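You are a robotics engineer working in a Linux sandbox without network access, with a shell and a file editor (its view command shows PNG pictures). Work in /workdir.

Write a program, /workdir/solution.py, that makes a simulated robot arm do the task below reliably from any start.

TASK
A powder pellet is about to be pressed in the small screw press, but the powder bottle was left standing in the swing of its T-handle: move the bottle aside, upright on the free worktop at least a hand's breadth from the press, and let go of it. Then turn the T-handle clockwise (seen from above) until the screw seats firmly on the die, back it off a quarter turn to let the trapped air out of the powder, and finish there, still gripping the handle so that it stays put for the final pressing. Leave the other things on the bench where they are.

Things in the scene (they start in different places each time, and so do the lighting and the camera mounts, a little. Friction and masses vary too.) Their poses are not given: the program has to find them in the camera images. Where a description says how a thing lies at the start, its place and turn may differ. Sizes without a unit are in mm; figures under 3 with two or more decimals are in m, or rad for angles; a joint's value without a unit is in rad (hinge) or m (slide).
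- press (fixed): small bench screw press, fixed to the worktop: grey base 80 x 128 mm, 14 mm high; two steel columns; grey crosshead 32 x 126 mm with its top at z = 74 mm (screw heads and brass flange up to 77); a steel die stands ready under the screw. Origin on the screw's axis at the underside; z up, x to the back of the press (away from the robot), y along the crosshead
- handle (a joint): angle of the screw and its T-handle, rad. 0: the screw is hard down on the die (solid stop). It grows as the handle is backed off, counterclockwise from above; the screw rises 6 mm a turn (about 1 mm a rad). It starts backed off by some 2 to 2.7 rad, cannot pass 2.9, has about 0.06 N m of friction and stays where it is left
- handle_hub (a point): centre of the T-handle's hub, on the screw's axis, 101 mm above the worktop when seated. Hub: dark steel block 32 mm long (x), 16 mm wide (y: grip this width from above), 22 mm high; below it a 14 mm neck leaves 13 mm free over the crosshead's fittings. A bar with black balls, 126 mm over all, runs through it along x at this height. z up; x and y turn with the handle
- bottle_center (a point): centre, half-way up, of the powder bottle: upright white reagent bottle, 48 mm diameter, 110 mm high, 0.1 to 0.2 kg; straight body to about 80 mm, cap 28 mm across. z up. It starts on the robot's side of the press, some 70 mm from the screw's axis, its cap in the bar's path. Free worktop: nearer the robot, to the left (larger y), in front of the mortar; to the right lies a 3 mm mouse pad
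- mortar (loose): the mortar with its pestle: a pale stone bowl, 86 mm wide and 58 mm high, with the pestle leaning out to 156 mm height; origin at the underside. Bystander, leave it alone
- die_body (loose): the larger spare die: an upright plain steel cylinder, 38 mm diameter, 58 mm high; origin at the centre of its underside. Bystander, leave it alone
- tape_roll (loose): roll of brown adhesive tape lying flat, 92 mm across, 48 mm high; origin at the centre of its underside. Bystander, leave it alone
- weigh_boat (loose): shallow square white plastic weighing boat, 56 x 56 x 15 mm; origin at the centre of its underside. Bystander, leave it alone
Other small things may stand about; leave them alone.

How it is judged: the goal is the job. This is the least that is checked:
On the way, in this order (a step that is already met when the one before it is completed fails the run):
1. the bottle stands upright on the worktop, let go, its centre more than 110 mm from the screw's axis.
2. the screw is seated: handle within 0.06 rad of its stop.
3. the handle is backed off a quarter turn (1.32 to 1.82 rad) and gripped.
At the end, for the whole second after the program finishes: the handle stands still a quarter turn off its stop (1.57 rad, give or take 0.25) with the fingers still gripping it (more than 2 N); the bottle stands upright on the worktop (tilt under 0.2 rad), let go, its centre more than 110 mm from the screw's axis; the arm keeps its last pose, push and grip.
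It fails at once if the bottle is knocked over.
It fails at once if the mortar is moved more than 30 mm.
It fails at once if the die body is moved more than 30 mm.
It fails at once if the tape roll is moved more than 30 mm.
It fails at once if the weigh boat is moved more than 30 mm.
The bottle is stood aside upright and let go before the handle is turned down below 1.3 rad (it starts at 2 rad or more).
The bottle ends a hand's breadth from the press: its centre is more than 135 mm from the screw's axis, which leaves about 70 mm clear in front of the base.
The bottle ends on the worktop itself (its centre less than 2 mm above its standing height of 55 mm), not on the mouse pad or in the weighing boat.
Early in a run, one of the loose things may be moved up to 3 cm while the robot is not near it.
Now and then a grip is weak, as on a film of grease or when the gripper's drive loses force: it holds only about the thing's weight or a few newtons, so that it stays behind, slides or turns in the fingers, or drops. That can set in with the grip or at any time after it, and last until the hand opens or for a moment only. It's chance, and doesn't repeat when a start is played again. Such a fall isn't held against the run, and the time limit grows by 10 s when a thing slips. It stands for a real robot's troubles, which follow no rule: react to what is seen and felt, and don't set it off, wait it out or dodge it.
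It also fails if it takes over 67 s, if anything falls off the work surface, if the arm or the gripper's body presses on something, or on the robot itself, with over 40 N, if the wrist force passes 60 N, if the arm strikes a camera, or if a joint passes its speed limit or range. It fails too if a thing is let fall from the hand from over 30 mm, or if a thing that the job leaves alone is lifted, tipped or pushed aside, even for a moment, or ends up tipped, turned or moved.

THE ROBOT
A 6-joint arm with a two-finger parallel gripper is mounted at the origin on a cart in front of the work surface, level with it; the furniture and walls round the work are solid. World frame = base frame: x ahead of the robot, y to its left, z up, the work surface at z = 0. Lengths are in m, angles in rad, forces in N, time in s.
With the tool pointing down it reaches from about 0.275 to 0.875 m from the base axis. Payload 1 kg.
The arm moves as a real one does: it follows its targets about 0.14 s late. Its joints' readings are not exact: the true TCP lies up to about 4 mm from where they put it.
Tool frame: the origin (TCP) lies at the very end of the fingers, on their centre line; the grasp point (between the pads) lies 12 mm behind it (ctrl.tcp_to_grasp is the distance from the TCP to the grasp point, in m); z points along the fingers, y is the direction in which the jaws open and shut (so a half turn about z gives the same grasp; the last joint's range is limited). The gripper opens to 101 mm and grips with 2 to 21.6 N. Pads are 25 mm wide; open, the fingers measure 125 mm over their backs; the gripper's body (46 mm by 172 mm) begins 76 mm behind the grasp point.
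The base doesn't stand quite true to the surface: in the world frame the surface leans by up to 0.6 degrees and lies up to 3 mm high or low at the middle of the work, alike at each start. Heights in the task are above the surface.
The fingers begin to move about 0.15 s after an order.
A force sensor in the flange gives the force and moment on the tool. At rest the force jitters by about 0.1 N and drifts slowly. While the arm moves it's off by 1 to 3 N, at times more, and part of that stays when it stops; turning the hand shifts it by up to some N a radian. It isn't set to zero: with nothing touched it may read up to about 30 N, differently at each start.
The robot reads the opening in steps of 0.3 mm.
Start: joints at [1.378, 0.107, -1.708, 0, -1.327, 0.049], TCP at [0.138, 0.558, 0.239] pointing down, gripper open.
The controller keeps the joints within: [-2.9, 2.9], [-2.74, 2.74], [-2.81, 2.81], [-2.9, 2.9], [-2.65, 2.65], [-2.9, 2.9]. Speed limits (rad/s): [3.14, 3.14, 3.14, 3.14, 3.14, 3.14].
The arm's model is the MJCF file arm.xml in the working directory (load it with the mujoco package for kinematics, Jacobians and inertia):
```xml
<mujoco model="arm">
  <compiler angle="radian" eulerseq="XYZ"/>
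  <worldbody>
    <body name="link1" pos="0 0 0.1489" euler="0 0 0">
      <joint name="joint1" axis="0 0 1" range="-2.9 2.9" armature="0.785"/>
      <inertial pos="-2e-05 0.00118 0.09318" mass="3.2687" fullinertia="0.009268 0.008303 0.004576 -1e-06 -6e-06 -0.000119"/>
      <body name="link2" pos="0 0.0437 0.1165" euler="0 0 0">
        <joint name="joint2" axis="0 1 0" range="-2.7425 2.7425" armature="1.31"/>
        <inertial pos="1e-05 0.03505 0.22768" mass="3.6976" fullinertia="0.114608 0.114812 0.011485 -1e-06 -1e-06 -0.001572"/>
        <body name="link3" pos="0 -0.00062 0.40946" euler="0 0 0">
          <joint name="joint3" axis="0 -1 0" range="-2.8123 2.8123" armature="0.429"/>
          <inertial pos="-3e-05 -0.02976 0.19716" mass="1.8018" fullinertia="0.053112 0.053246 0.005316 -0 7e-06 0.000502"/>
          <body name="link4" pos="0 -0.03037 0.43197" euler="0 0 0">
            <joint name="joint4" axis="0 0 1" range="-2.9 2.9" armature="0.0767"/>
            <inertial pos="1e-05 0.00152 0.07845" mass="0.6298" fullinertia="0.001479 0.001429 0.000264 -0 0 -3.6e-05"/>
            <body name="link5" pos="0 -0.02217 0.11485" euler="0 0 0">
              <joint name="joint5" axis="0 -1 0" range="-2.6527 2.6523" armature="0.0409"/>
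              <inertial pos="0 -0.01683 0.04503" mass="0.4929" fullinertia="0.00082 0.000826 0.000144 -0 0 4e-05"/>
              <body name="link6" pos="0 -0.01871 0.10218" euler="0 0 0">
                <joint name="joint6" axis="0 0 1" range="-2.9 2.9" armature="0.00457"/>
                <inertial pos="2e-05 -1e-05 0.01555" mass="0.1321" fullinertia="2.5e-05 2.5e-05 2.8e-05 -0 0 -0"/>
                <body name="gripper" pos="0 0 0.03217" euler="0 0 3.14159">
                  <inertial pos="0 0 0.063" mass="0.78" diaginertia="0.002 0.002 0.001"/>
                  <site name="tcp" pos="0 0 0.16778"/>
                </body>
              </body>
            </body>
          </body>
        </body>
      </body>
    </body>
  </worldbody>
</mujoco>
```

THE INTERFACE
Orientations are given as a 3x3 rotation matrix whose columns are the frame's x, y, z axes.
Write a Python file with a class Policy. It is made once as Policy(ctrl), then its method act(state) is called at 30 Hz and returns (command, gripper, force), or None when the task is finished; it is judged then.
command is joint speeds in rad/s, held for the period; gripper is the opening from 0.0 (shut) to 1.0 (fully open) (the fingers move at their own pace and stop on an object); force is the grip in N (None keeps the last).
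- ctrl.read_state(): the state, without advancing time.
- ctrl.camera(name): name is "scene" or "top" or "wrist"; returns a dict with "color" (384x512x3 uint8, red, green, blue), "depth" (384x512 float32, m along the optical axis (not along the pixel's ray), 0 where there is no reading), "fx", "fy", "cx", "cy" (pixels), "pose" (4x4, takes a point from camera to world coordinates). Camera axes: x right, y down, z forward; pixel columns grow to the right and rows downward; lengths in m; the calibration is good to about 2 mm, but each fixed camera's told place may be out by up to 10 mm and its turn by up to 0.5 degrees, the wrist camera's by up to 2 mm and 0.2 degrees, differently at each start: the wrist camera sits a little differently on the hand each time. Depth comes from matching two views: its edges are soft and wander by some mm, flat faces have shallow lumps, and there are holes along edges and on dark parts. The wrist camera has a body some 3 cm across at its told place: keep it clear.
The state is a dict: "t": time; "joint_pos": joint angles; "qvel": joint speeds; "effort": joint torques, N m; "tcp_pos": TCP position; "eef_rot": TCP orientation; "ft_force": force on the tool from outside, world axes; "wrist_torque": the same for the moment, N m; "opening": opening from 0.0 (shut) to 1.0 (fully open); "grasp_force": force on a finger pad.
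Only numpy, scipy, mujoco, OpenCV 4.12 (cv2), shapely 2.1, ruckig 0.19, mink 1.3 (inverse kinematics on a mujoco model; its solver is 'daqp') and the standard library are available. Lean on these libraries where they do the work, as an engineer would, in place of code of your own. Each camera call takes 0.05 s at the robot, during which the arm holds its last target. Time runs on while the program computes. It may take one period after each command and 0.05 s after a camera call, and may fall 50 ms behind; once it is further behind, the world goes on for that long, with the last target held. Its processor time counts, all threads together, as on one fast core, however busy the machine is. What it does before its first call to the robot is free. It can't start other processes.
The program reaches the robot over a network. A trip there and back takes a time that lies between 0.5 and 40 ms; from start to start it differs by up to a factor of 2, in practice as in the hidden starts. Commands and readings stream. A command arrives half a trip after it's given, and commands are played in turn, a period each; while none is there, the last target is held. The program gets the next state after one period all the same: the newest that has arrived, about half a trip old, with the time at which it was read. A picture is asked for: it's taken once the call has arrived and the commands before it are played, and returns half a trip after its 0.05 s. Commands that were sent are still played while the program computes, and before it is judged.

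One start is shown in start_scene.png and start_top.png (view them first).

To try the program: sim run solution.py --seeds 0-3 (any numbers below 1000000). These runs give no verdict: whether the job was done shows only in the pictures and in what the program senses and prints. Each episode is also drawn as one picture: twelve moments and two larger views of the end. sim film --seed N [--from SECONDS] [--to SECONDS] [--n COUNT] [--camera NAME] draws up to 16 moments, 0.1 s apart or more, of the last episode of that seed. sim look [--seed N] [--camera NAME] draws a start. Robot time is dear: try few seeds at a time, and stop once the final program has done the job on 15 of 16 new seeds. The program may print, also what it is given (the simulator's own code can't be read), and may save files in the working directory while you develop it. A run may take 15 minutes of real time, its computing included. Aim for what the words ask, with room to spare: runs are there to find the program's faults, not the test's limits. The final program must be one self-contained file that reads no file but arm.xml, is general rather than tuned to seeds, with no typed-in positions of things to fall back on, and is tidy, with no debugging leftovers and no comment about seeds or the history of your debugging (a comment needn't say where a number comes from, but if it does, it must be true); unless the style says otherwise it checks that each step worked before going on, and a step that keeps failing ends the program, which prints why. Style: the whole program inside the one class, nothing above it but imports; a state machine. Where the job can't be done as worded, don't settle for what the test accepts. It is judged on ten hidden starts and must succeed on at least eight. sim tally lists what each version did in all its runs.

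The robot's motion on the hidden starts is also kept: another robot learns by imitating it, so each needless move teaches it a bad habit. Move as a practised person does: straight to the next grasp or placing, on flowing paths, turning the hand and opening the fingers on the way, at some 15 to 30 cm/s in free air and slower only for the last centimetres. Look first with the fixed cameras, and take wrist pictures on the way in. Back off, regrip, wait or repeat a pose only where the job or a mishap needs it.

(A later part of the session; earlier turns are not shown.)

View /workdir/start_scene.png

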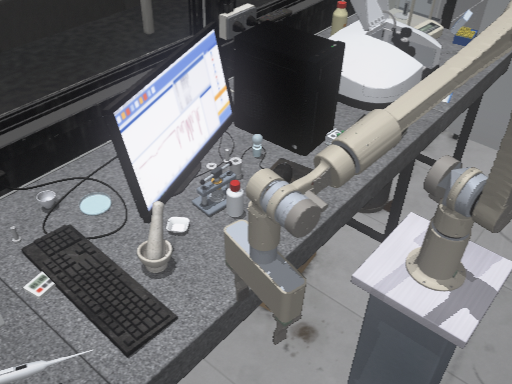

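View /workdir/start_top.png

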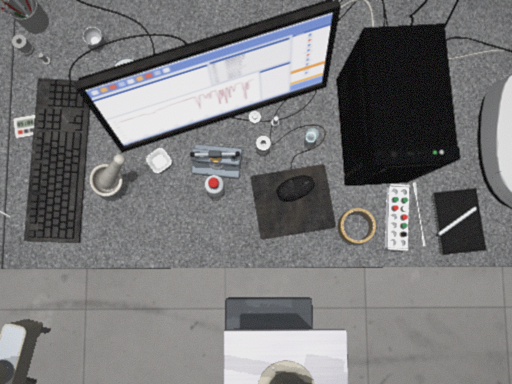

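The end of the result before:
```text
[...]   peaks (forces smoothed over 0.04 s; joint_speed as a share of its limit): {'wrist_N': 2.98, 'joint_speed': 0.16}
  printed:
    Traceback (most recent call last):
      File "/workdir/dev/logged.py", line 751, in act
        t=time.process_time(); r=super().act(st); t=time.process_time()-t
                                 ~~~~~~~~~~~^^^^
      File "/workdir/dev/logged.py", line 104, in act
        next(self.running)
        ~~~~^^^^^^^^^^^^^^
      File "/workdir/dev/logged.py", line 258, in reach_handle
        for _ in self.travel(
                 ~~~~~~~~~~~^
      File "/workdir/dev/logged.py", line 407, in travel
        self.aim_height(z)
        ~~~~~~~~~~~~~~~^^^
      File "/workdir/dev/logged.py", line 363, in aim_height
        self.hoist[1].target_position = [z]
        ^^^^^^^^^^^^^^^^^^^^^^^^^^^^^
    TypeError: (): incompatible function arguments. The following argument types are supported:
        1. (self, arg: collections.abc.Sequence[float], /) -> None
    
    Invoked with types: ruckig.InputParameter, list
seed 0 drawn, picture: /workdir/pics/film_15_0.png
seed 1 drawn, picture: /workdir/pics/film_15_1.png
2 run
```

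```bash
cd /workdir; cat >> dev/wrap.py <<'E'
    def look_at_load(s):
        h=s.hang; r=super().look_at_load(); print(f'   load {r} {h*1000:.1f}->{s.hang*1000:.1f} tilt {s.tilt:.2f}',end=';'); return r
    def update_handle(s,c):
        h=s.hub; r=super().update_handle(c); print('   hub',r,((s.hub-h)*1000).round(1),round(s.bar_yaw,3),end=';'); return r
E
PYTHONPATH=dev python - <<'E'
from ed import *
R('''            self.update_handle(self.wrist_view)
''','''            self.look_at_handle()
''')
R('''        here = self.grasp_point()[:2]
''','''        here = self.grasp_point()[:2]
        self.hub_z = self.level(self.hub, self.BAR_HEIGHT)
''')
B("        block = self.around(","    @staticmethod\n    def cloud",'''        block = self.around(points[self.height(points) < self.BAR_HEIGHT + 0.02], bar[0], 0.035)
        face = block[block[:, 2] > np.percentile(block[:, 2], 96) - 0.0025]
        size = np.sqrt(12) * (face[:, :2] @ self.heading_axes(bar[1])).std(0)
        if np.abs(size - (self.HUB_LENGTH, self.HUB_WIDTH)).max() > 0.006:
            return False
        self.hub, self.bar_yaw = face[:, :2].mean(0, dtype=float), bar[1]
        self.hub_z = float(np.median(face[:, 2])) - self.HUB_HALF_HEIGHT
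        return True

''')
R("    HUB_WIDTH = 0.016\n","    HUB_LENGTH = 0.032\n    HUB_WIDTH = 0.016\n")
R("if abs(np.ptp(ends) / 2 - self.BAR_HALF_LENGTH) < 0.012 else","if np.ptp(ends) > 1.5 * self.BAR_HALF_LENGTH else")
R("None if no whole bar lies there","None if no bar lies there")
W()
E
sim run dev/logged.py --seeds 0-1
```

```text
seed 0: ran (15.7 s)
  peaks (forces smoothed over 0.04 s; joint_speed as a share of its limit): {'wrist_N': 5.21, 'joint_speed': 0.7}
  printed:
       hub True [-6.2  1. ] 1.121;   load True 67.0->66.9 tilt 0.00;   load True 66.9->66.9 tilt 0.02;   load True 66.9->66.9 tilt 0.00;   hub True [-0.5  1.4] 1.123;   bar-hand True 0.123
    Done: bottle 179 mm from the screw, screw seated after 2.37 rad, backed off 1.68 rad
    log_5655 hub [0.566 0.25 ] lean 0.05 give [ 1.8 -5.8 -0.8] hang 0.0669 reach_bottle@0.1 grip_bottle@2.8 lift_bottle@3.3 carry_bottle@3.8 set_down@5.0 release_bottle@5.5 find_bottle@5.8 reach_handle@7.0 grip_handle@8.7 seat_screw@9.2 back_off@12.1 confirm@14.3 end@14.4
seed 1: ran (15.42 s)
  peaks (forces smoothed over 0.04 s; joint_speed as a share of its limit): {'wrist_N': 6.9, 'joint_speed': 0.66}
  printed:
       hub True [  8.7 -10.1] 1.661;   load True 67.0->66.8 tilt 0.02;   load True 66.8->66.8 tilt 0.04;   load True 66.8->66.8 tilt 0.04;   hub True [-2.7  0.5] 1.665;   bar-hand True -0.011
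    Done: bottle 180 mm from the screw, screw seated after 2.37 rad, backed off 1.55 rad
    log_5247 hub [0.525 0.323] lean 0.0 give [ 0.8  0.  -0.8] hang 0.0668 reach_bottle@0.1 grip_bottle@2.6 lift_bottle@3.1 carry_bottle@3.6 set_down@5.0 release_bottle@5.5 find_bottle@5.8 reach_handle@7.0 grip_handle@8.8 seat_screw@9.3 back_off@12.2 confirm@14.0 end@14.1
seed 0 drawn, picture: /workdir/pics/film_17_0.png
seed 1 drawn, picture: /workdir/pics/film_17_1.png
2 run
```

```bash
cd /workdir; python dev/l.py log_5655 1.7 14.5 2; python dev/l.py log_5247 11.8 12.8 1
```

```bash
cd /workdir; cat > dev/w.py <<'E'
import sys; sys.path.insert(0,'dev')
from v import *
log,pics=pickle.load(open(f'dev/{sys.argv[1]}.pkl','rb'))
ims=[]
for s,n,p in pics:
    im=np.vstack([p['color'][...,::-1],hmap(p,.16)]).copy(); cv2.putText(im,f"{n} {s['t']:.1f}",(5,25),0,.8,(0,255,255),2); ims.append(cv2.resize(im,None,fx=.7,fy=.7))
while len(ims)%5: ims.append(ims[0]*0)
cv2.imwrite('dev/a.png',np.vstack([np.hstack(ims[i:i+5]) for i in range(0,len(ims),5)]))
E
python dev/w.py log_5655
```

View /workdir/dev/a.png

```text
1.71 reach_bott [409.4 361.3 239.1] yaw 0.027 c -0.152 F [ 3.9 -3.7  0.6] tz -0.071 e 0.03 o 76.0 g 0.0 [0.0 0.0 0.0] 2
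1.77 reach_bott [424.0 350.8 229.8] yaw -0.043 c -0.222 F [ 3.1 -3.5  0.3] tz -0.066 e 0.02 o 76.0 g 0.0 [0.0 0.0 0.0] 1
1.84 reach_bott [438.7 340.4 218.3] yaw -0.113 c -0.289 F [ 3.5 -4.7  0.1] tz -0.058 e 0.02 o 76.0 g 0.0 [0.0 0.0 0.0] 32
1.98 reach_bott [463.2 319.7 193.5] yaw -0.230 c -0.345 F [ 5.3 -7.4 -1.3] tz -0.055 e 0.04 o 76.0 g 0.0 [0.0 0.0 0.0] 0
2.04 reach_bott [468.8 316.2 186.7] yaw -0.268 c -0.384 F [ 1.4 -4.6 -0.1] tz -0.046 e 0.03 o 76.0 g 0.0 [0.0 0.0 0.0] 0
2.11 reach_bott [483.1 310.0 179.4] yaw -0.315 c -0.412 F [ 4.2 -4.8  1.7] tz -0.052 e 0.02 o 76.0 g 0.0 [0.0 0.0 0.0] 0
2.17 reach_bott [492.7 300.4 165.6] yaw -0.359 c -0.429 F [ 3.2 -6.7  0.4] tz -0.046 e 0.03 o 76.0 g 0.0 [0.0 0.0 0.0] 4
2.24 reach_bott [499.0 294.4 150.6] yaw -0.392 c -0.435 F [ 3.6 -6.5 -0.2] tz -0.044 e 0.02 o 76.0 g 0.0 [0.0 0.0 0.0] 2
2.31 reach_bott [504.8 289.9 138.0] yaw -0.416 c -0.435 F [ 3.9 -6.4  0.8] tz -0.046 e 0.02 o 76.0 g 0.0 [0.0 0.0 0.0] 0
2.38 reach_bott [507.9 288.3 125.5] yaw -0.428 c -0.435 F [ 3.1 -6.7  0.4] tz -0.046 e 0.02 o 76.0 g 0.0 [0.0 0.0 0.0] 0
2.44 reach_bott [508.4 287.7 112.0] yaw -0.433 c -0.435 F [ 3.3 -5.8 -0.3] tz -0.049 e 0.01 o 76.0 g 0.0 [0.0 0.0 0.0] 0
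2.51 reach_bott [508.4 287.2  98.4] yaw -0.435 c -0.435 F [ 2.8 -6.9 -0.5] tz -0.044 e 0.03 o 76.0 g 0.0 [0.0 0.0 0.0] 0
2.58 reach_bott [508.2 287.1  85.8] yaw -0.436 c -0.435 F [ 3.2 -6.5  0.1] tz -0.043 e 0.02 o 76.0 g 0.0 [0.0 0.0 0.0] 2
2.64 reach_bott [507.8 286.9  75.1] yaw -0.436 c -0.435 F [ 3.4 -6.3 -0.6] tz -0.038 e 0.02 o 76.0 g 0.0 [0.0 0.0 0.0] 0
2.71 reach_bott [507.6 286.8  67.2] yaw -0.436 c -0.435 F [ 3.1 -6.2 -1.0] tz -0.043 e 0.02 o 76.0 g 0.0 [0.0 0.0 0.0] 2
2.77 grip_bottl [507.9 287.0  62.9] yaw -0.436 c -0.435 F [ 3.4 -6.3 -1.0] tz -0.040 e 0.02 o 76.0 g 0.0 [0.0 0.0 0.0] 0
2.90 grip_bottl [509.3 287.9  61.6] yaw -0.436 c -0.435 F [ 3.6 -6.6  0.1] tz -0.044 e 0.03 o 76.0 g 0.0 [0.0 0.0 0.0] 2
2.97 grip_bottl [509.4 288.2  61.7] yaw -0.436 c -0.435 F [ 3.3 -6.3  0.5] tz -0.036 e 0.01 o 74.2 g 0.0 [0.0 0.0 0.0] 0
3.03 grip_bottl [509.2 288.3  61.4] yaw -0.436 c -0.435 F [ 3.4 -6.6 -0.2] tz -0.039 e 0.00 o 67.0 g 0.0 [0.0 0.0 0.0] 3
3.10 grip_bottl [509.2 288.4  61.3] yaw -0.436 c -0.435 F [ 3.6 -6.2 -0.0] tz -0.042 e 0.01 o 58.2 g 0.0 [0.0 0.0 0.0] 0
3.17 grip_bottl [509.0 288.2  61.4] yaw -0.435 c -0.435 F [ 3.1 -7.1 -0.0] tz -0.039 e 0.02 o 48.9 g 0.3 [0.0 0.0 0.0] 1
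3.23 grip_bottl [509.0 288.3  61.4] yaw -0.435 c -0.435 F [ 3.3 -6.9  0.4] tz -0.049 e -0.00 o 47.7 g 16.0 [0.0 0.0 0.0] 3
3.30 lift_bottl [509.0 288.3  61.4] yaw -0.435 c -0.435 F [ 3.4 -6.8  0.8] tz -0.041 e 0.00 o 47.7 g 16.0 [0.0 0.0 0.0] 4
3.37 lift_bottl [509.0 288.3  61.4] yaw -0.435 c -0.435 F [ 3.2 -7.2  1.4] tz -0.041 e 0.00 o 47.7 g 16.0 [0.0 0.0 0.0] 1
3.43 lift_bottl [509.0 288.3  61.4] yaw -0.435 c -0.435 F [ 3.2 -7.1  1.3] tz -0.045 e -0.01 o 47.7 g 16.0 [0.0 0.0 0.0] 2
3.50 lift_bottl [509.0 288.3  61.4] yaw -0.435 c -0.435 F [ 3.7 -6.8  0.7] tz -0.045 e -0.01 o 47.7 g 16.0 [0.0 0.0 0.0] 0
3.57 lift_bottl [507.9 288.2  61.5] yaw -0.436 c -0.435 F [ 4.1 -6.3 -2.0] tz -0.036 e 0.01 o 47.7 g 16.0 [0.0 0.0 0.0] 0
3.63 lift_bottl [505.0 286.7  63.7] yaw -0.436 c -0.435 F [ 2.3 -6.9 -3.5] tz -0.039 e -0.00 o 47.7 g 16.0 [0.0 0.0 0.0] 2
3.70 lift_bottl [505.5 286.8  69.6] yaw -0.436 c -0.435 F [ 2.9 -6.8 -2.4] tz -0.034 e -0.01 o 47.7 g 16.0 [0.0 0.0 0.0] 0
3.77 carry_bott [507.8 288.3  77.9] yaw -0.435 c -0.435 F [ 3.4 -6.7 -1.2] tz -0.038 e -0.01 o 47.7 g 16.0 [0.0 0.0 0.0] 40
3.89 carry_bott [510.1 289.5  86.9] yaw -0.435 c -0.435 F [ 3.6 -6.2 -1.2] tz -0.041 e -0.01 o 47.7 g 16.0 [0.0 0.0 0.0] 1
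3.96 carry_bott [508.8 288.9  86.6] yaw -0.435 c -0.435 F [ 3.2 -6.3 -1.6] tz -0.034 e 0.02 o 47.7 g 16.0 [0.0 0.0 0.0] 0
4.03 carry_bott [507.8 288.8  85.9] yaw -0.436 c -0.435 F [ 3.3 -6.5 -1.9] tz -0.037 e 0.03 o 47.7 g 16.0 [0.0 0.0 0.0] 2
4.09 carry_bott [506.4 291.0  86.6] yaw -0.437 c -0.435 F [ 4.2 -7.1 -1.6] tz -0.042 e 0.03 o 47.7 g 16.0 [0.0 0.0 0.0] 0
4.16 carry_bott [502.0 296.2  87.2] yaw -0.437 c -0.435 F [ 4.2 -8.2 -1.5] tz -0.039 e 0.02 o 47.7 g 16.0 [0.0 0.0 0.0] 2
4.22 carry_bott [495.2 304.0  87.1] yaw -0.436 c -0.435 F [ 4.1 -7.7 -1.3] tz -0.041 e 0.02 o 47.7 g 16.0 [0.0 0.0 0.0] 1
4.29 carry_bott [487.4 313.5  86.7] yaw -0.435 c -0.435 F [ 3.2 -6.6 -1.7] tz -0.045 e 0.03 o 47.7 g 16.0 [0.0 0.0 0.0] 0
4.42 carry_bott [473.4 332.9  86.8] yaw -0.433 c -0.435 F [ 2.4 -5.2 -1.5] tz -0.039 e 0.02 o 47.7 g 16.0 [0.0 0.0 0.0] 0
4.48 carry_bott [468.6 339.5  87.0] yaw -0.432 c -0.435 F [ 3.0 -5.8 -1.5] tz -0.041 e 0.03 o 47.7 g 16.0 [0.0 0.0 0.0] 2
4.55 carry_bott [465.0 344.5  86.8] yaw -0.436 c -0.435 F [ 5.3 -7.6 -1.8] tz -0.044 e 0.01 o 47.7 g 16.0 [0.0 0.0 0.0] 2
4.62 carry_bott [457.2 354.7  86.7] yaw -0.435 c -0.435 F [ 3.0 -6.8 -1.7] tz -0.037 e 0.03 o 47.7 g 16.0 [0.0 0.0 0.0] 2
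4.68 carry_bott [450.5 364.5  86.3] yaw -0.434 c -0.435 F [ 2.7 -6.9 -0.5] tz -0.043 e 0.02 o 47.7 g 16.0 [0.0 0.0 0.0] 2
4.75 carry_bott [445.4 371.5  83.8] yaw -0.433 c -0.435 F [ 3.2 -6.6 -0.3] tz -0.040 e 0.02 o 47.7 g 16.0 [0.0 0.0 0.0] 3
4.82 carry_bott [440.8 375.4  78.3] yaw -0.433 c -0.435 F [ 3.0 -5.7 -1.3] tz -0.042 e 0.02 o 47.7 g 16.0 [0.0 0.0 0.0] 0
4.88 carry_bott [438.3 375.7  71.4] yaw -0.434 c -0.435 F [ 3.2 -6.3 -1.4] tz -0.043 e 0.02 o 47.7 g 16.0 [0.0 0.0 0.0] 0
4.95 set_down   [437.3 374.8  65.8] yaw -0.435 c -0.435 F [ 3.4 -6.3 -2.2] tz -0.039 e 0.03 o 47.7 g 16.0 [0.0 0.0 0.0] 40
5.08 set_down   [437.7 375.3  63.0] yaw -0.436 c -0.435 F [ 3.3 -6.7 -1.8] tz -0.045 e 0.02 o 47.7 g 16.0 [0.0 0.0 0.0] 0
5.14 set_down   [438.5 375.9  63.7] yaw -0.436 c -0.435 F [ 3.1 -6.5 -1.6] tz -0.043 e 0.03 o 47.7 g 16.0 [0.0 0.0 0.0] 0
5.21 set_down   [438.4 375.9  63.4] yaw -0.436 c -0.435 F [ 3.1 -6.6 -1.5] tz -0.039 e 0.01 o 47.7 g 16.0 [0.0 0.0 0.0] 3
5.28 set_down   [438.3 375.7  62.6] yaw -0.436 c -0.435 F [ 3.0 -6.8 -1.5] tz -0.044 e 0.02 o 47.7 g 16.0 [0.0 0.0 0.0] 0
5.34 set_down   [438.5 376.0  62.1] yaw -0.436 c -0.435 F [ 3.3 -6.5 -1.4] tz -0.037 e 0.01 o 47.7 g 16.0 [0.0 0.0 0.0] 1
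5.41 set_down   [438.8 376.4  61.6] yaw -0.435 c -0.435 F [ 3.2 -6.1 -1.4] tz -0.044 e 0.02 o 47.7 g 16.0 [0.0 0.0 0.0] 0
5.47 release_bo [438.7 376.5  60.9] yaw -0.435 c -0.435 F [ 3.0 -5.9  1.7] tz -0.043 e 0.02 o 47.7 g 16.0 [0.0 0.0 0.0] 1
5.54 release_bo [439.0 376.7  60.9] yaw -0.435 c -0.435 F [ 3.0 -6.9  0.5] tz -0.054 e 0.01 o 47.7 g 16.0 [0.0 0.0 0.0] 0
5.61 release_bo [439.0 376.8  60.9] yaw -0.435 c -0.435 F [ 2.6 -6.9  2.5] tz -0.055 e 0.01 o 47.7 g 16.0 [0.0 0.0 0.0] 0
5.67 release_bo [439.8 377.6  60.5] yaw -0.435 c -0.435 F [ 4.3 -6.0  0.3] tz -0.051 e -0.03 o 50.1 g 0.0 [0.0 0.0 0.0] 2
5.74 release_bo [439.0 377.0  59.7] yaw -0.435 c -0.435 F [ 4.0 -6.4  0.2] tz -0.038 e -0.00 o 57.6 g 0.0 [0.0 0.0 0.0] 0
5.88 find_bottl [438.5 376.6  60.5] yaw -0.435 c -0.435 F [ 3.6 -6.3  0.2] tz -0.038 e -0.01 o 73.6 g 0.0 [0.0 0.0 0.0] 3
5.94 find_bottl [438.4 376.5  60.9] yaw -0.435 c -0.435 F [ 3.5 -6.3 -0.1] tz -0.043 e -0.02 o 75.4 g 0.0 [0.0 0.0 0.0] 0
6.01 find_bottl [438.0 376.2  60.8] yaw -0.435 c -0.435 F [ 3.4 -6.0 -0.2] tz -0.046 e -0.01 o 75.7 g 0.0 [0.0 0.0 0.0] 0
6.08 find_bottl [437.5 375.7  61.7] yaw -0.435 c -0.435 F [ 3.4 -6.0 -0.5] tz -0.040 e -0.02 o 76.0 g 0.0 [0.0 0.0 0.0] 0
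6.14 find_bottl [436.7 375.0  64.6] yaw -0.435 c -0.435 F [ 3.2 -6.2 -0.7] tz -0.045 e -0.01 o 76.0 g 0.0 [0.0 0.0 0.0] 1
6.21 find_bottl [436.3 374.7  70.6] yaw -0.435 c -0.435 F [ 2.9 -6.8 -1.0] tz -0.041 e -0.02 o 76.0 g 0.0 [0.0 0.0 0.0] 0
6.28 find_bottl [436.7 375.0  80.4] yaw -0.435 c -0.435 F [ 2.7 -6.4 -0.9] tz -0.032 e -0.03 o 76.0 g 0.0 [0.0 0.0 0.0] 0
6.34 find_bottl [437.6 375.9  93.2] yaw -0.435 c -0.435 F [ 3.1 -6.5 -0.3] tz -0.038 e -0.04 o 76.0 g 0.0 [0.0 0.0 0.0] 0
6.41 find_bottl [438.3 376.5 107.0] yaw -0.435 c -0.435 F [ 3.2 -6.3 -0.3] tz -0.035 e -0.02 o 76.0 g 0.0 [0.0 0.0 0.0] 3
6.47 find_bottl [438.4 376.6 120.4] yaw -0.435 c -0.435 F [ 2.9 -6.0  0.1] tz -0.041 e -0.02 o 76.0 g 0.0 [0.0 0.0 0.0] 0
6.54 find_bottl [438.2 376.5 133.6] yaw -0.435 c -0.435 F [ 2.7 -6.8 -0.3] tz -0.036 e -0.03 o 76.0 g 0.0 [0.0 0.0 0.0] 0
6.61 find_bottl [438.2 376.4 147.0] yaw -0.435 c -0.435 F [ 3.1 -6.4 -0.5] tz -0.045 e -0.01 o 76.0 g 0.0 [0.0 0.0 0.0] 1
6.67 find_bottl [438.1 376.4 160.4] yaw -0.435 c -0.435 F [ 3.3 -6.4  0.1] tz -0.035 e -0.02 o 76.0 g 0.0 [0.0 0.0 0.0] 0
6.74 find_bottl [438.2 376.5 173.5] yaw -0.435 c -0.435 F [ 3.0 -6.4  0.2] tz -0.038 e -0.01 o 76.0 g 0.0 [0.0 0.0 0.0] 2
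6.81 find_bottl [438.5 376.7 185.6] yaw -0.435 c -0.435 F [ 3.5 -6.9  0.0] tz -0.035 e -0.03 o 76.0 g 0.0 [0.0 0.0 0.0] 0
6.88 find_bottl [438.7 377.0 195.2] yaw -0.435 c -0.435 F [ 3.4 -6.4  1.0] tz -0.040 e -0.01 o 76.0 g 0.0 [0.0 0.0 0.0] 0
6.94 find_bottl [438.7 377.0 201.2] yaw -0.435 c -0.435 F [ 3.3 -6.2  0.7] tz -0.044 e -0.03 o 76.0 g 0.0 [0.0 0.0 0.0] 0
7.07 reach_hand [438.0 376.3 203.8] yaw -0.435 c -0.433 F [ 3.2 -6.3 -0.0] tz -0.037 e -0.01 o 76.0 g 0.0 [0.0 0.0 0.0] 0
7.13 reach_hand [437.5 375.8 203.4] yaw -0.435 c -0.419 F [ 3.0 -6.2 -0.3] tz -0.038 e -0.02 o 76.0 g 0.0 [0.0 0.0 0.0] 0
7.20 reach_hand [437.5 375.9 203.6] yaw -0.432 c -0.385 F [ 3.2 -6.0 -0.2] tz -0.040 e -0.03 o 75.7 g 0.0 [0.0 0.0 0.0] 1
7.27 reach_hand [438.5 376.3 203.5] yaw -0.419 c -0.328 F [ 2.6 -5.5  0.2] tz -0.044 e -0.03 o 70.3 g 0.0 [0.0 0.0 0.0] 0
7.33 reach_hand [441.5 375.2 201.3] yaw -0.392 c -0.248 F [ 3.2 -5.8  0.7] tz -0.046 e -0.04 o 61.6 g 0.0 [0.0 0.0 0.0] 0
7.40 reach_hand [445.3 371.8 195.6] yaw -0.346 c -0.147 F [ 2.9 -5.3  1.6] tz -0.050 e -0.05 o 52.2 g 0.0 [0.0 0.0 0.0] 1
7.47 reach_hand [450.3 366.5 187.0] yaw -0.279 c -0.032 F [ 2.8 -4.5  0.4] tz -0.064 e -0.04 o 44.7 g 0.0 [0.0 0.0 0.0] 0
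7.53 reach_hand [456.9 359.0 177.4] yaw -0.191 c 0.088 F [ 3.4 -4.2 -0.1] tz -0.070 e -0.05 o 42.6 g 0.0 [0.0 0.0 0.0] 0
7.60 reach_hand [465.0 350.1 168.9] yaw -0.087 c 0.208 F [ 3.4 -4.2 -0.7] tz -0.062 e -0.03 o 42.2 g 0.0 [0.0 0.0 0.0] 0
7.67 reach_hand [473.9 340.5 162.6] yaw 0.026 c 0.328 F [ 2.7 -3.6 -1.3] tz -0.064 e -0.04 o 41.9 g 0.0 [0.0 0.0 0.0] 2
7.73 reach_hand [483.4 330.9 159.3] yaw 0.143 c 0.448 F [ 2.9 -2.4 -0.0] tz -0.078 e -0.03 o 41.9 g 0.0 [0.0 0.0 0.0] 1
7.80 reach_hand [492.9 320.9 158.0] yaw 0.262 c 0.568 F [ 3.4 -2.4  0.2] tz -0.070 e -0.02 o 41.9 g 0.0 [0.0 0.0 0.0] 1
7.87 reach_hand [502.5 311.3 157.4] yaw 0.381 c 0.688 F [ 3.2 -2.1  0.5] tz -0.079 e -0.04 o 41.9 g 0.0 [0.0 0.0 0.0] 1
7.93 reach_hand [512.1 301.7 157.3] yaw 0.501 c 0.806 F [ 2.6 -0.3  0.7] tz -0.093 e -0.04 o 41.9 g 0.0 [0.0 0.0 0.0] 0
8.00 reach_hand [521.9 292.1 157.4] yaw 0.621 c 0.912 F [ 1.7 -1.5  0.3] tz -0.093 e -0.04 o 41.9 g 0.0 [0.0 0.0 0.0] 35
8.13 reach_hand [539.2 274.5 156.7] yaw 0.807 c 0.997 F [ 3.0 -2.4 -0.0] tz -0.108 e -0.05 o 41.9 g 0.0 [0.0 0.0 0.0] 0
8.20 reach_hand [542.1 271.6 155.7] yaw 0.879 c 1.059 F [-0.3  0.4  0.8] tz -0.097 e -0.03 o 41.9 g 0.0 [0.0 0.0 0.0] 0
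8.27 reach_hand [549.3 266.5 153.4] yaw 0.953 c 1.100 F [1.6 0.1 0.9] tz -0.099 e -0.03 o 41.9 g 0.0 [0.0 0.0 0.0] 2
8.33 reach_hand [555.8 260.0 147.7] yaw 1.018 c 1.119 F [ 1.6 -2.2  1.7] tz -0.085 e -0.01 o 41.9 g 0.0 [0.0 0.0 0.0] 1
8.40 reach_hand [560.2 256.2 138.4] yaw 1.067 c 1.122 F [ 0.9 -0.2  1.4] tz -0.097 e -0.01 o 41.9 g 0.0 [0.0 0.0 0.0] 0
8.47 reach_hand [563.7 252.3 127.6] yaw 1.097 c 1.123 F [ 0.6 -0.8  0.3] tz -0.096 e -0.02 o 41.9 g 0.0 [0.0 0.0 0.0] 0
8.53 reach_hand [565.5 250.4 117.4] yaw 1.112 c 1.123 F [ 1.1  0.1 -0.0] tz -0.101 e -0.02 o 41.9 g 0.0 [0.0 0.0 0.0] 0
8.60 reach_hand [565.3 250.3 108.3] yaw 1.119 c 1.123 F [ 1.0 -0.5 -0.3] tz -0.098 e -0.02 o 41.9 g 0.0 [0.0 0.0 0.0] 1
8.67 reach_hand [564.8 249.8 101.6] yaw 1.121 c 1.123 F [ 0.5 -0.6 -0.6] tz -0.100 e -0.03 o 41.9 g 0.0 [0.0 0.0 0.0] 0
8.73 grip_handl [564.7 249.7  98.4] yaw 1.123 c 1.123 F [ 1.0 -0.1  0.1] tz -0.105 e -0.02 o 41.9 g 0.0 [0.0 0.0 0.0] 1
8.80 grip_handl [565.4 250.1  98.1] yaw 1.123 c 1.123 F [ 0.8 -0.1  0.1] tz -0.103 e -0.03 o 41.9 g 0.0 [0.0 0.0 0.0] 2
8.87 grip_handl [566.3 250.4  98.8] yaw 1.124 c 1.123 F [0.6 0.0 0.4] tz -0.094 e -0.02 o 41.9 g 0.0 [ 0.0  0.0 -0.0] 1
8.93 grip_handl [566.3 250.3  98.6] yaw 1.123 c 1.123 F [ 0.2 -0.0  0.4] tz -0.105 e -0.04 o 36.2 g 0.0 [ 0.0  0.0 -0.0] 2
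9.00 grip_handl [565.8 250.1  98.0] yaw 1.123 c 1.123 F [ 0.4 -0.3  0.3] tz -0.096 e -0.01 o 27.5 g 0.0 [ 0.0  0.0 -0.0] 0
9.07 grip_handl [566.0 249.9  98.1] yaw 1.123 c 1.123 F [-0.6 -0.3 -0.2] tz -0.107 e -0.02 o 18.4 g 1.5 [ 0.0  0.0 -0.0] 2
9.13 grip_handl [566.7 249.6  98.2] yaw 1.122 c 1.123 F [1.5 0.1 0.2] tz -0.087 e -0.03 o 16.0 g 21.0 [ 0.0  0.0 -0.0] 2
9.20 seat_screw [566.7 249.6  98.2] yaw 1.123 c 1.122 F [ 1.7 -0.5 -0.1] tz -0.099 e -0.02 o 16.0 g 21.0 [ 0.0  0.0 -0.0] 3
9.27 seat_screw [566.7 249.6  98.2] yaw 1.123 c 1.116 F [ 2.0 -0.4  0.0] tz -0.099 e -0.00 o 16.0 g 21.0 [ 0.0  0.0 -0.0] 0
9.33 seat_screw [566.7 249.6  98.2] yaw 1.122 c 1.092 F [1.6 0.0 0.2] tz -0.083 e 0.04 o 16.0 g 21.0 [ 0.0  0.0 -0.0] 5
9.40 seat_screw [566.7 249.6  98.2] yaw 1.118 c 1.046 F [ 1.8 -0.5  0.4] tz -0.038 e 0.08 o 16.0 g 21.0 [ 0.0  0.0 -0.1] 1
9.47 seat_screw [566.7 249.6  98.2] yaw 1.098 c 0.978 F [ 1.9 -0.5  0.7] tz -0.032 e 0.11 o 16.0 g 21.0 [ 0.0  0.0 -0.1] 0
9.53 seat_screw [566.8 249.6  98.1] yaw 1.062 c 0.892 F [ 2.2 -0.2  0.7] tz -0.020 e 0.12 o 16.0 g 21.0 [ 0.0  0.0 -0.2] 2
9.60 seat_screw [566.8 249.5  98.1] yaw 1.006 c 0.799 F [ 2.5 -0.7  1.7] tz -0.003 e 0.13 o 16.0 g 21.0 [ 0.0  0.0 -0.3] 0
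9.67 seat_screw [566.9 249.5  98.0] yaw 0.933 c 0.706 F [ 2.3 -1.1  1.5] tz -0.011 e 0.12 o 16.0 g 21.0 [ 0.0  0.0 -0.4] 3
9.73 seat_screw [567.0 249.4  97.9] yaw 0.849 c 0.613 F [ 2.9 -0.7  0.7] tz 0.001 e 0.12 o 16.0 g 21.0 [ 0.0  0.0 -0.5] 0
9.80 seat_screw [567.1 249.3  97.8] yaw 0.759 c 0.519 F [ 3.3 -0.9  0.9] tz 0.008 e 0.13 o 16.0 g 21.0 [ 0.0  0.0 -0.6] 1
9.87 seat_screw [567.1 249.2  97.7] yaw 0.668 c 0.426 F [ 3.2 -1.5  0.4] tz 0.008 e 0.12 o 16.0 g 21.0 [ 0.0  0.0 -0.6] 4
9.93 seat_screw [567.2 249.1  97.6] yaw 0.575 c 0.333 F [ 3.3 -1.5  0.4] tz 0.010 e 0.14 o 16.0 g 21.0 [ 0.0  0.0 -0.7] 3
10.00 seat_screw [567.3 249.0  97.5] yaw 0.482 c 0.239 F [ 4.1 -1.8  0.2] tz 0.015 e 0.14 o 16.0 g 21.0 [ 0.0  0.0 -0.8] 2
10.07 seat_screw [567.3 248.9  97.5] yaw 0.389 c 0.146 F [ 4.7 -2.4  0.2] tz 0.020 e 0.13 o 16.0 g 21.0 [ 0.1  0.0 -0.9] 2
10.13 seat_screw [567.3 248.8  97.4] yaw 0.296 c 0.053 F [ 5.5 -3.0 -0.6] tz 0.020 e 0.12 o 16.0 g 21.0 [ 0.1 -0.0 -1.0] 2
10.20 seat_screw [567.3 248.7  97.3] yaw 0.202 c -0.041 F [ 4.8 -3.4 -0.7] tz 0.037 e 0.13 o 16.0 g 21.0 [ 0.2 -0.0 -1.1] 0
10.27 seat_screw [567.4 248.5  97.2] yaw 0.109 c -0.134 F [ 4.9 -4.3 -0.3] tz 0.036 e 0.14 o 16.0 g 21.0 [ 0.2 -0.1 -1.2] 1
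10.33 seat_screw [567.3 248.4  97.1] yaw 0.016 c -0.227 F [ 5.9 -4.6  0.0] tz 0.045 e 0.13 o 16.0 g 21.0 [ 0.3 -0.1 -1.3] 3
10.40 seat_screw [567.3 248.3  97.0] yaw -0.078 c -0.321 F [ 5.4 -4.6  0.6] tz 0.044 e 0.13 o 16.0 g 21.0 [ 0.4 -0.2 -1.4] 1
10.47 seat_screw [567.3 248.2  96.9] yaw -0.171 c -0.414 F [ 6.1 -5.0  0.8] tz 0.052 e 0.14 o 16.0 g 21.0 [ 0.4 -0.3 -1.4] 0
10.53 seat_screw [567.3 248.1  96.8] yaw -0.264 c -0.507 F [ 5.6 -6.2  1.0] tz 0.064 e 0.14 o 16.0 g 21.0 [ 0.5 -0.3 -1.5] 0
10.60 seat_screw [567.3 248.0  96.7] yaw -0.358 c -0.600 F [ 5.6 -6.7  1.2] tz 0.063 e 0.14 o 16.0 g 21.0 [ 0.6 -0.5 -1.6] 1
10.67 seat_screw [567.2 247.8  96.6] yaw -0.451 c -0.687 F [ 5.4 -7.2  1.7] tz 0.074 e 0.14 o 16.0 g 21.0 [ 0.6 -0.6 -1.7] 0
10.73 seat_screw [567.1 247.7  96.5] yaw -0.544 c -0.757 F [ 4.7 -7.7  1.0] tz 0.076 e 0.12 o 16.0 g 21.0 [ 0.7 -0.7 -1.8] 3
10.80 seat_screw [567.1 247.6  96.4] yaw -0.631 c -0.804 F [ 3.7 -8.2  1.3] tz 0.081 e 0.11 o 16.0 g 21.0 [ 0.7 -0.9 -1.8] 1
10.87 seat_screw [567.0 247.6  96.3] yaw -0.706 c -0.830 F [ 3.3 -8.1  1.5] tz 0.074 e 0.11 o 16.0 g 21.0 [ 0.7 -1.0 -1.9] 0
10.93 seat_screw [567.0 247.5  96.3] yaw -0.764 c -0.843 F [ 3.7 -8.4  1.0] tz 0.074 e 0.10 o 16.0 g 21.0 [ 0.7 -1.2 -1.9] 3
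11.00 seat_screw [566.9 247.5  96.2] yaw -0.802 c -0.853 F [ 3.7 -8.0  1.0] tz 0.071 e 0.09 o 16.0 g 21.0 [ 0.8 -1.3 -1.9] 0
11.07 seat_screw [566.9 247.4  96.2] yaw -0.826 c -0.873 F [ 3.4 -7.9  1.2] tz 0.068 e 0.10 o 16.0 g 21.0 [ 0.8 -1.5 -1.9] 3
11.13 seat_screw [566.9 247.4  96.2] yaw -0.844 c -0.902 F [ 3.1 -8.5  1.3] tz 0.080 e 0.10 o 16.0 g 21.0 [ 0.8 -1.6 -1.9] 1
11.20 seat_screw [566.9 247.4  96.2] yaw -0.863 c -0.932 F [ 3.0 -8.0  1.3] tz 0.079 e 0.10 o 16.0 g 21.0 [ 0.8 -1.8 -2.0] 2
11.27 seat_screw [566.9 247.4  96.1] yaw -0.888 c -0.962 F [ 2.7 -8.2  1.7] tz 0.086 e 0.11 o 16.0 g 21.0 [ 0.8 -1.9 -2.0] 2
11.33 seat_screw [566.8 247.4  96.1] yaw -0.915 c -0.992 F [ 2.5 -8.4  1.5] tz 0.081 e 0.11 o 16.0 g 21.0 [ 0.8 -2.1 -2.0] 2
11.40 seat_screw [566.8 247.3  96.1] yaw -0.944 c -1.022 F [ 2.8 -8.4  1.7] tz 0.083 e 0.12 o 16.0 g 21.0 [ 0.8 -2.2 -2.0] 0
11.47 seat_screw [566.8 247.3  96.0] yaw -0.974 c -1.052 F [ 2.6 -8.4  1.1] tz 0.085 e 0.10 o 16.0 g 21.0 [ 0.8 -2.4 -2.1] 2
11.53 seat_screw [566.7 247.3  96.0] yaw -1.003 c -1.082 F [ 2.5 -8.4  1.9] tz 0.091 e 0.11 o 16.0 g 21.0 [ 0.8 -2.5 -2.1] 1
11.60 seat_screw [566.7 247.3  96.0] yaw -1.033 c -1.112 F [ 2.3 -8.3  1.8] tz 0.090 e 0.10 o 16.0 g 21.0 [ 0.8 -2.7 -2.1] 2
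11.67 seat_screw [566.7 247.3  96.0] yaw -1.063 c -1.142 F [ 2.3 -8.8  1.9] tz 0.084 e 0.11 o 16.0 g 21.0 [ 0.8 -2.9 -2.2] 0
11.73 seat_screw [566.6 247.2  95.9] yaw -1.093 c -1.172 F [ 2.9 -8.8  1.7] tz 0.086 e 0.11 o 16.0 g 21.0 [ 0.8 -3.0 -2.2] 0
11.80 seat_screw [566.6 247.2  95.9] yaw -1.123 c -1.202 F [ 2.5 -8.4  1.8] tz 0.089 e 0.10 o 16.0 g 21.0 [ 0.8 -3.2 -2.2] 0
11.87 seat_screw [566.6 247.2  95.9] yaw -1.152 c -1.232 F [ 1.7 -8.8  1.5] tz 0.089 e 0.12 o 16.0 g 21.0 [ 0.8 -3.3 -2.2] 3
11.93 seat_screw [566.5 247.2  95.8] yaw -1.182 c -1.262 F [ 2.7 -8.6  1.7] tz 0.098 e 0.09 o 16.0 g 21.0 [ 0.8 -3.5 -2.3] 2
12.00 seat_screw [566.5 247.2  95.8] yaw -1.212 c -1.292 F [ 2.0 -8.6  1.4] tz 0.094 e 0.12 o 16.0 g 21.0 [ 0.8 -3.7 -2.3] 1
12.07 seat_screw [566.5 247.2  95.8] yaw -1.236 c -1.322 F [ 1.8 -8.6  1.4] tz 0.273 e 0.28 o 16.0 g 21.0 [ 0.8 -3.8 -2.3] 0
12.13 back_off   [566.4 247.2  95.8] yaw -1.255 c -1.350 F [ 1.3 -8.4  1.4] tz 0.532 e 0.54 o 16.3 g 21.2 [ 0.8 -4.0 -2.4] 0
12.20 back_off   [566.5 247.2  95.8] yaw -1.276 c -1.366 F [ 1.3 -8.5  1.9] tz 0.732 e 0.74 o 16.6 g 21.7 [ 0.8 -4.2 -2.4] 0
12.27 back_off   [566.5 247.0  95.8] yaw -1.299 c -1.361 F [ 0.6 -8.6  1.6] tz 0.841 e 0.84 o 17.2 g 22.3 [ 0.8 -4.3 -2.4] 0
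12.33 back_off   [566.6 246.9  95.8] yaw -1.319 c -1.334 F [ 1.0 -8.3  2.2] tz 0.895 e 0.89 o 17.5 g 22.9 [ 0.8 -4.5 -2.4] 0
12.40 back_off   [566.6 246.8  95.8] yaw -1.329 c -1.285 F [ 0.5 -8.3  2.0] tz 0.916 e 0.92 o 17.8 g 23.2 [ 0.8 -4.6 -2.3] 2
12.47 back_off   [566.6 246.8  95.8] yaw -1.323 c -1.214 F [ 0.4 -7.8  2.1] tz 0.797 e 0.73 o 17.5 g 22.6 [ 0.8 -4.8 -2.3] 1
12.53 back_off   [566.6 246.8  95.8] yaw -1.302 c -1.126 F [ 0.5 -7.4  2.3] tz 0.396 e 0.33 o 17.2 g 20.8 [ 0.8 -4.9 -2.2] 3
12.60 back_off   [566.6 246.8  95.8] yaw -1.262 c -1.033 F [ 1.1 -7.3  2.4] tz -0.007 e -0.05 o 16.6 g 20.6 [ 0.8 -5.0 -2.1] 0
12.67 back_off   [566.7 246.8  95.8] yaw -1.190 c -0.940 F [ 0.9 -8.0  1.6] tz -0.080 e -0.13 o 16.3 g 20.8 [ 0.8 -5.2 -2.0] 2
12.73 back_off   [566.8 246.9  95.9] yaw -1.105 c -0.846 F [ 1.6 -7.3  1.8] tz -0.078 e -0.11 o 16.3 g 20.9 [ 0.8 -5.3 -1.9] 1
12.80 back_off   [566.9 246.9  96.0] yaw -1.015 c -0.753 F [ 2.5 -6.3  1.5] tz -0.079 e -0.12 o 16.3 g 20.9 [ 0.8 -5.4 -1.8] 2
12.87 back_off   [567.0 247.0  96.1] yaw -0.923 c -0.660 F [ 2.9 -6.2  1.2] tz -0.091 e -0.13 o 16.3 g 20.9 [ 0.8 -5.5 -1.7] 1
12.93 back_off   [567.2 247.1  96.2] yaw -0.830 c -0.566 F [ 3.8 -5.7  1.0] tz -0.094 e -0.11 o 16.3 g 20.9 [ 0.8 -5.6 -1.6] 1
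13.00 back_off   [567.3 247.2  96.3] yaw -0.736 c -0.473 F [ 4.6 -5.3  1.0] tz -0.101 e -0.11 o 16.3 g 20.9 [ 0.8 -5.7 -1.5] 0
13.07 back_off   [567.4 247.3  96.4] yaw -0.643 c -0.380 F [ 5.2 -3.9  1.2] tz -0.105 e -0.12 o 16.3 g 21.0 [ 0.9 -5.7 -1.5] 2
13.13 back_off   [567.5 247.4  96.4] yaw -0.550 c -0.286 F [ 5.0 -3.8  1.0] tz -0.109 e -0.10 o 16.3 g 21.0 [ 0.9 -5.8 -1.4] 3
13.20 back_off   [567.5 247.5  96.5] yaw -0.456 c -0.193 F [ 5.3 -3.0  0.8] tz -0.119 e -0.11 o 16.3 g 21.0 [ 1.0 -5.8 -1.3] 3
13.27 back_off   [567.6 247.6  96.6] yaw -0.363 c -0.100 F [ 5.1 -2.0  0.1] tz -0.120 e -0.11 o 16.3 g 21.0 [ 1.0 -5.8 -1.2] 0
13.33 back_off   [567.7 247.8  96.7] yaw -0.269 c -0.006 F [ 5.6 -1.6  0.1] tz -0.129 e -0.12 o 16.3 g 21.0 [ 1.1 -5.8 -1.1] 2
13.40 back_off   [567.7 247.9  96.8] yaw -0.176 c 0.087 F [ 5.7 -0.9  0.3] tz -0.129 e -0.12 o 16.3 g 21.0 [ 1.2 -5.8 -1.0] 2
13.47 back_off   [567.8 248.1  96.9] yaw -0.082 c 0.174 F [ 5.2 -0.2  0.2] tz -0.141 e -0.11 o 16.3 g 21.0 [ 1.3 -5.8 -0.9] 3
13.53 back_off   [567.8 248.2  97.0] yaw 0.011 c 0.244 F [ 5.5  1.1 -0.6] tz -0.151 e -0.11 o 16.3 g 21.0 [ 1.3 -5.8 -0.9] 1
13.60 back_off   [567.8 248.4  97.1] yaw 0.098 c 0.292 F [ 5.2  0.7 -0.5] tz -0.157 e -0.10 o 16.3 g 21.0 [ 1.4 -5.8 -0.8] 1
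13.67 back_off   [567.7 248.5  97.1] yaw 0.174 c 0.318 F [ 5.3  1.4 -0.1] tz -0.142 e -0.10 o 16.3 g 21.0 [ 1.4 -5.8 -0.8] 3
13.73 back_off   [567.7 248.6  97.2] yaw 0.232 c 0.326 F [5.1 1.8 0.1] tz -0.137 e -0.09 o 16.3 g 21.0 [ 1.5 -5.8 -0.8] 2
13.80 back_off   [567.7 248.6  97.2] yaw 0.270 c 0.326 F [4.6 1.5 0.4] tz -0.135 e -0.08 o 16.3 g 21.0 [ 1.5 -5.8 -0.8] 0
13.87 back_off   [567.7 248.7  97.3] yaw 0.290 c 0.326 F [4.4 2.1 0.5] tz -0.132 e -0.10 o 16.3 g 21.0 [ 1.6 -5.8 -0.8] 3
13.93 back_off   [567.7 248.7  97.3] yaw 0.300 c 0.326 F [4.5 2.3 0.5] tz -0.130 e -0.07 o 16.3 g 21.0 [ 1.6 -5.8 -0.8] 2
14.00 back_off   [567.7 248.7  97.3] yaw 0.305 c 0.326 F [4.5 2.5 0.5] tz -0.133 e -0.08 o 16.3 g 21.0 [ 1.6 -5.8 -0.8] 0
14.07 back_off   [567.7 248.7  97.3] yaw 0.306 c 0.326 F [4.3 2.5 0.4] tz -0.130 e -0.08 o 16.3 g 21.0 [ 1.7 -5.8 -0.8] 0
14.13 back_off   [567.7 248.7  97.3] yaw 0.307 c 0.326 F [4.5 2.5 0.3] tz -0.128 e -0.08 o 16.3 g 21.0 [ 1.7 -5.8 -0.8] 0
14.20 back_off   [567.7 248.7  97.3] yaw 0.307 c 0.326 F [4.5 2.6 0.3] tz -0.122 e -0.08 o 16.3 g 21.0 [ 1.7 -5.8 -0.8] 2
14.27 back_off   [567.7 248.7  97.3] yaw 0.307 c 0.326 F [4.0 2.3 0.5] tz -0.131 e -0.06 o 16.3 g 21.0 [ 1.8 -5.8 -0.8] 0
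14.39 end        [567.7 248.7  97.3] yaw 0.307 c 0.326 F [4.2 2.6 0.3] tz -0.134 e -0.07 o 16.3 g 21.0 [ 1.8 -5.8 -0.8] 0
11.82 seat_screw [529.5 319.3  95.8] yaw -0.565 c -0.644 F [ 0.9 -0.4 -1.2] tz -0.068 e 0.10 o 16.0 g 21.0 [ 0.8  0.0 -2.2] 2
11.86 seat_screw [529.4 319.3  95.7] yaw -0.580 c -0.659 F [ 0.6 -0.6 -1.1] tz -0.059 e 0.10 o 16.0 g 21.0 [ 0.8  0.0 -2.3] 2
11.89 seat_screw [529.4 319.2  95.7] yaw -0.595 c -0.674 F [ 1.0 -0.2 -1.0] tz -0.048 e 0.09 o 16.0 g 21.0 [ 0.8  0.0 -2.3] 2
11.93 seat_screw [529.4 319.2  95.7] yaw -0.610 c -0.689 F [ 1.0 -0.5 -1.0] tz -0.056 e 0.09 o 16.0 g 21.0 [ 0.8  0.0 -2.3] 2
11.96 seat_screw [529.4 319.2  95.7] yaw -0.625 c -0.704 F [ 1.0 -0.5 -0.8] tz -0.058 e 0.09 o 16.0 g 21.0 [ 0.8  0.0 -2.3] 2
11.99 seat_screw [529.4 319.1  95.7] yaw -0.640 c -0.719 F [ 1.1 -0.9 -1.1] tz -0.057 e 0.10 o 16.0 g 21.0 [ 0.8  0.0 -2.3] 0
12.03 seat_screw [529.3 319.1  95.7] yaw -0.655 c -0.734 F [ 1.1 -0.6 -1.2] tz -0.052 e 0.09 o 16.0 g 21.0 [ 0.8  0.0 -2.3] 0
12.06 seat_screw [529.3 319.1  95.7] yaw -0.670 c -0.749 F [ 0.7 -0.3 -0.9] tz -0.058 e 0.08 o 16.0 g 21.0 [ 0.8  0.0 -2.3] 0
12.09 seat_screw [529.3 319.0  95.6] yaw -0.685 c -0.764 F [ 1.0 -0.4 -1.2] tz -0.048 e 0.08 o 16.0 g 21.0 [ 0.8  0.0 -2.4] 2
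12.12 seat_screw [529.3 319.0  95.6] yaw -0.695 c -0.779 F [ 0.7 -0.2 -1.1] tz 0.104 e 0.23 o 16.0 g 21.0 [ 0.8  0.0 -2.4] 3
12.16 back_off   [529.2 319.1  95.6] yaw -0.704 c -0.794 F [ 0.6 -0.3 -1.2] tz 0.253 e 0.39 o 16.0 g 21.1 [ 0.8  0.0 -2.4] 1
12.19 back_off   [529.2 319.1  95.6] yaw -0.714 c -0.807 F [ 0.1 -0.1 -0.8] tz 0.365 e 0.50 o 16.3 g 21.2 [ 0.8  0.0 -2.4] 2
12.22 back_off   [529.2 319.1  95.6] yaw -0.725 c -0.818 F [-0.2  0.1 -0.5] tz 0.473 e 0.61 o 16.6 g 21.3 [ 0.8  0.0 -2.4] 0
12.26 back_off   [529.1 319.2  95.6] yaw -0.736 c -0.823 F [-0.2  0.4 -0.8] tz 0.571 e 0.70 o 16.6 g 21.6 [ 0.8  0.0 -2.4] 3
12.29 back_off   [529.0 319.2  95.6] yaw -0.748 c -0.824 F [-0.1 -0.0 -0.5] tz 0.605 e 0.76 o 16.9 g 21.8 [ 0.8  0.0 -2.4] 3
12.32 back_off   [529.0 319.3  95.6] yaw -0.760 c -0.819 F [-0.1 -0.1 -0.9] tz 0.649 e 0.79 o 17.2 g 22.1 [ 0.8  0.0 -2.4] 2
12.36 back_off   [528.9 319.3  95.7] yaw -0.769 c -0.808 F [-0.4  0.2 -0.8] tz 0.680 e 0.82 o 17.2 g 22.4 [ 0.8  0.0 -2.4] 3
12.39 back_off   [528.9 319.4  95.7] yaw -0.776 c -0.792 F [-0.2 -0.1 -0.9] tz 0.697 e 0.84 o 17.5 g 22.6 [ 0.8  0.0 -2.4] 0
12.43 back_off   [528.9 319.4  95.7] yaw -0.780 c -0.770 F [-0.7  0.1 -0.6] tz 0.705 e 0.85 o 17.5 g 22.7 [ 0.8  0.0 -2.4] 0
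12.46 back_off   [528.9 319.4  95.7] yaw -0.780 c -0.743 F [-0.8  0.1 -0.5] tz 0.695 e 0.77 o 17.5 g 22.7 [ 0.8  0.0 -2.4] 2
12.49 back_off   [528.9 319.4  95.6] yaw -0.777 c -0.710 F [-0.7  0.2 -0.3] tz 0.640 e 0.71 o 17.5 g 22.4 [ 0.8  0.0 -2.3] 3
12.53 back_off   [528.9 319.4  95.7] yaw -0.771 c -0.671 F [-0.7  0.1 -0.4] tz 0.529 e 0.61 o 17.5 g 21.8 [ 0.8  0.0 -2.3] 0
12.56 back_off   [528.9 319.4  95.7] yaw -0.762 c -0.629 F [-0.3  0.1 -0.5] tz 0.353 e 0.42 o 17.2 g 21.1 [ 0.8  0.0 -2.2] 0
12.59 back_off   [528.9 319.4  95.7] yaw -0.750 c -0.584 F [-0.2  0.7 -0.5] tz 0.114 e 0.19 o 16.9 g 20.4 [ 0.8  0.0 -2.2] 1
12.62 back_off   [528.8 319.4  95.7] yaw -0.730 c -0.537 F [-0.6  0.4 -0.3] tz -0.032 e 0.03 o 16.6 g 20.4 [ 0.8  0.0 -2.2] 0
12.66 back_off   [528.8 319.5  95.7] yaw -0.703 c -0.490 F [-0.7  0.1 -0.2] tz -0.152 e -0.05 o 16.3 g 20.9 [ 0.8  0.0 -2.1] 1
12.69 back_off   [528.8 319.5  95.7] yaw -0.669 c -0.444 F [-0.3 -0.1 -0.2] tz -0.196 e -0.11 o 16.0 g 20.9 [ 0.8  0.0 -2.1] 0
12.72 back_off   [528.8 319.6  95.7] yaw -0.630 c -0.397 F [-0.2 -0.9 -0.2] tz -0.211 e -0.13 o 16.0 g 20.9 [ 0.8  0.0 -2.0] 2
12.76 back_off   [528.9 319.6  95.8] yaw -0.589 c -0.350 F [-0.4 -0.5  0.3] tz -0.228 e -0.14 o 16.0 g 20.9 [ 0.8  0.0 -2.0] 0
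12.79 back_off   [528.9 319.7  95.8] yaw -0.545 c -0.304 F [ 0.1 -0.6 -0.3] tz -0.226 e -0.12 o 16.0 g 20.9 [ 0.8  0.0 -1.9] 3
```

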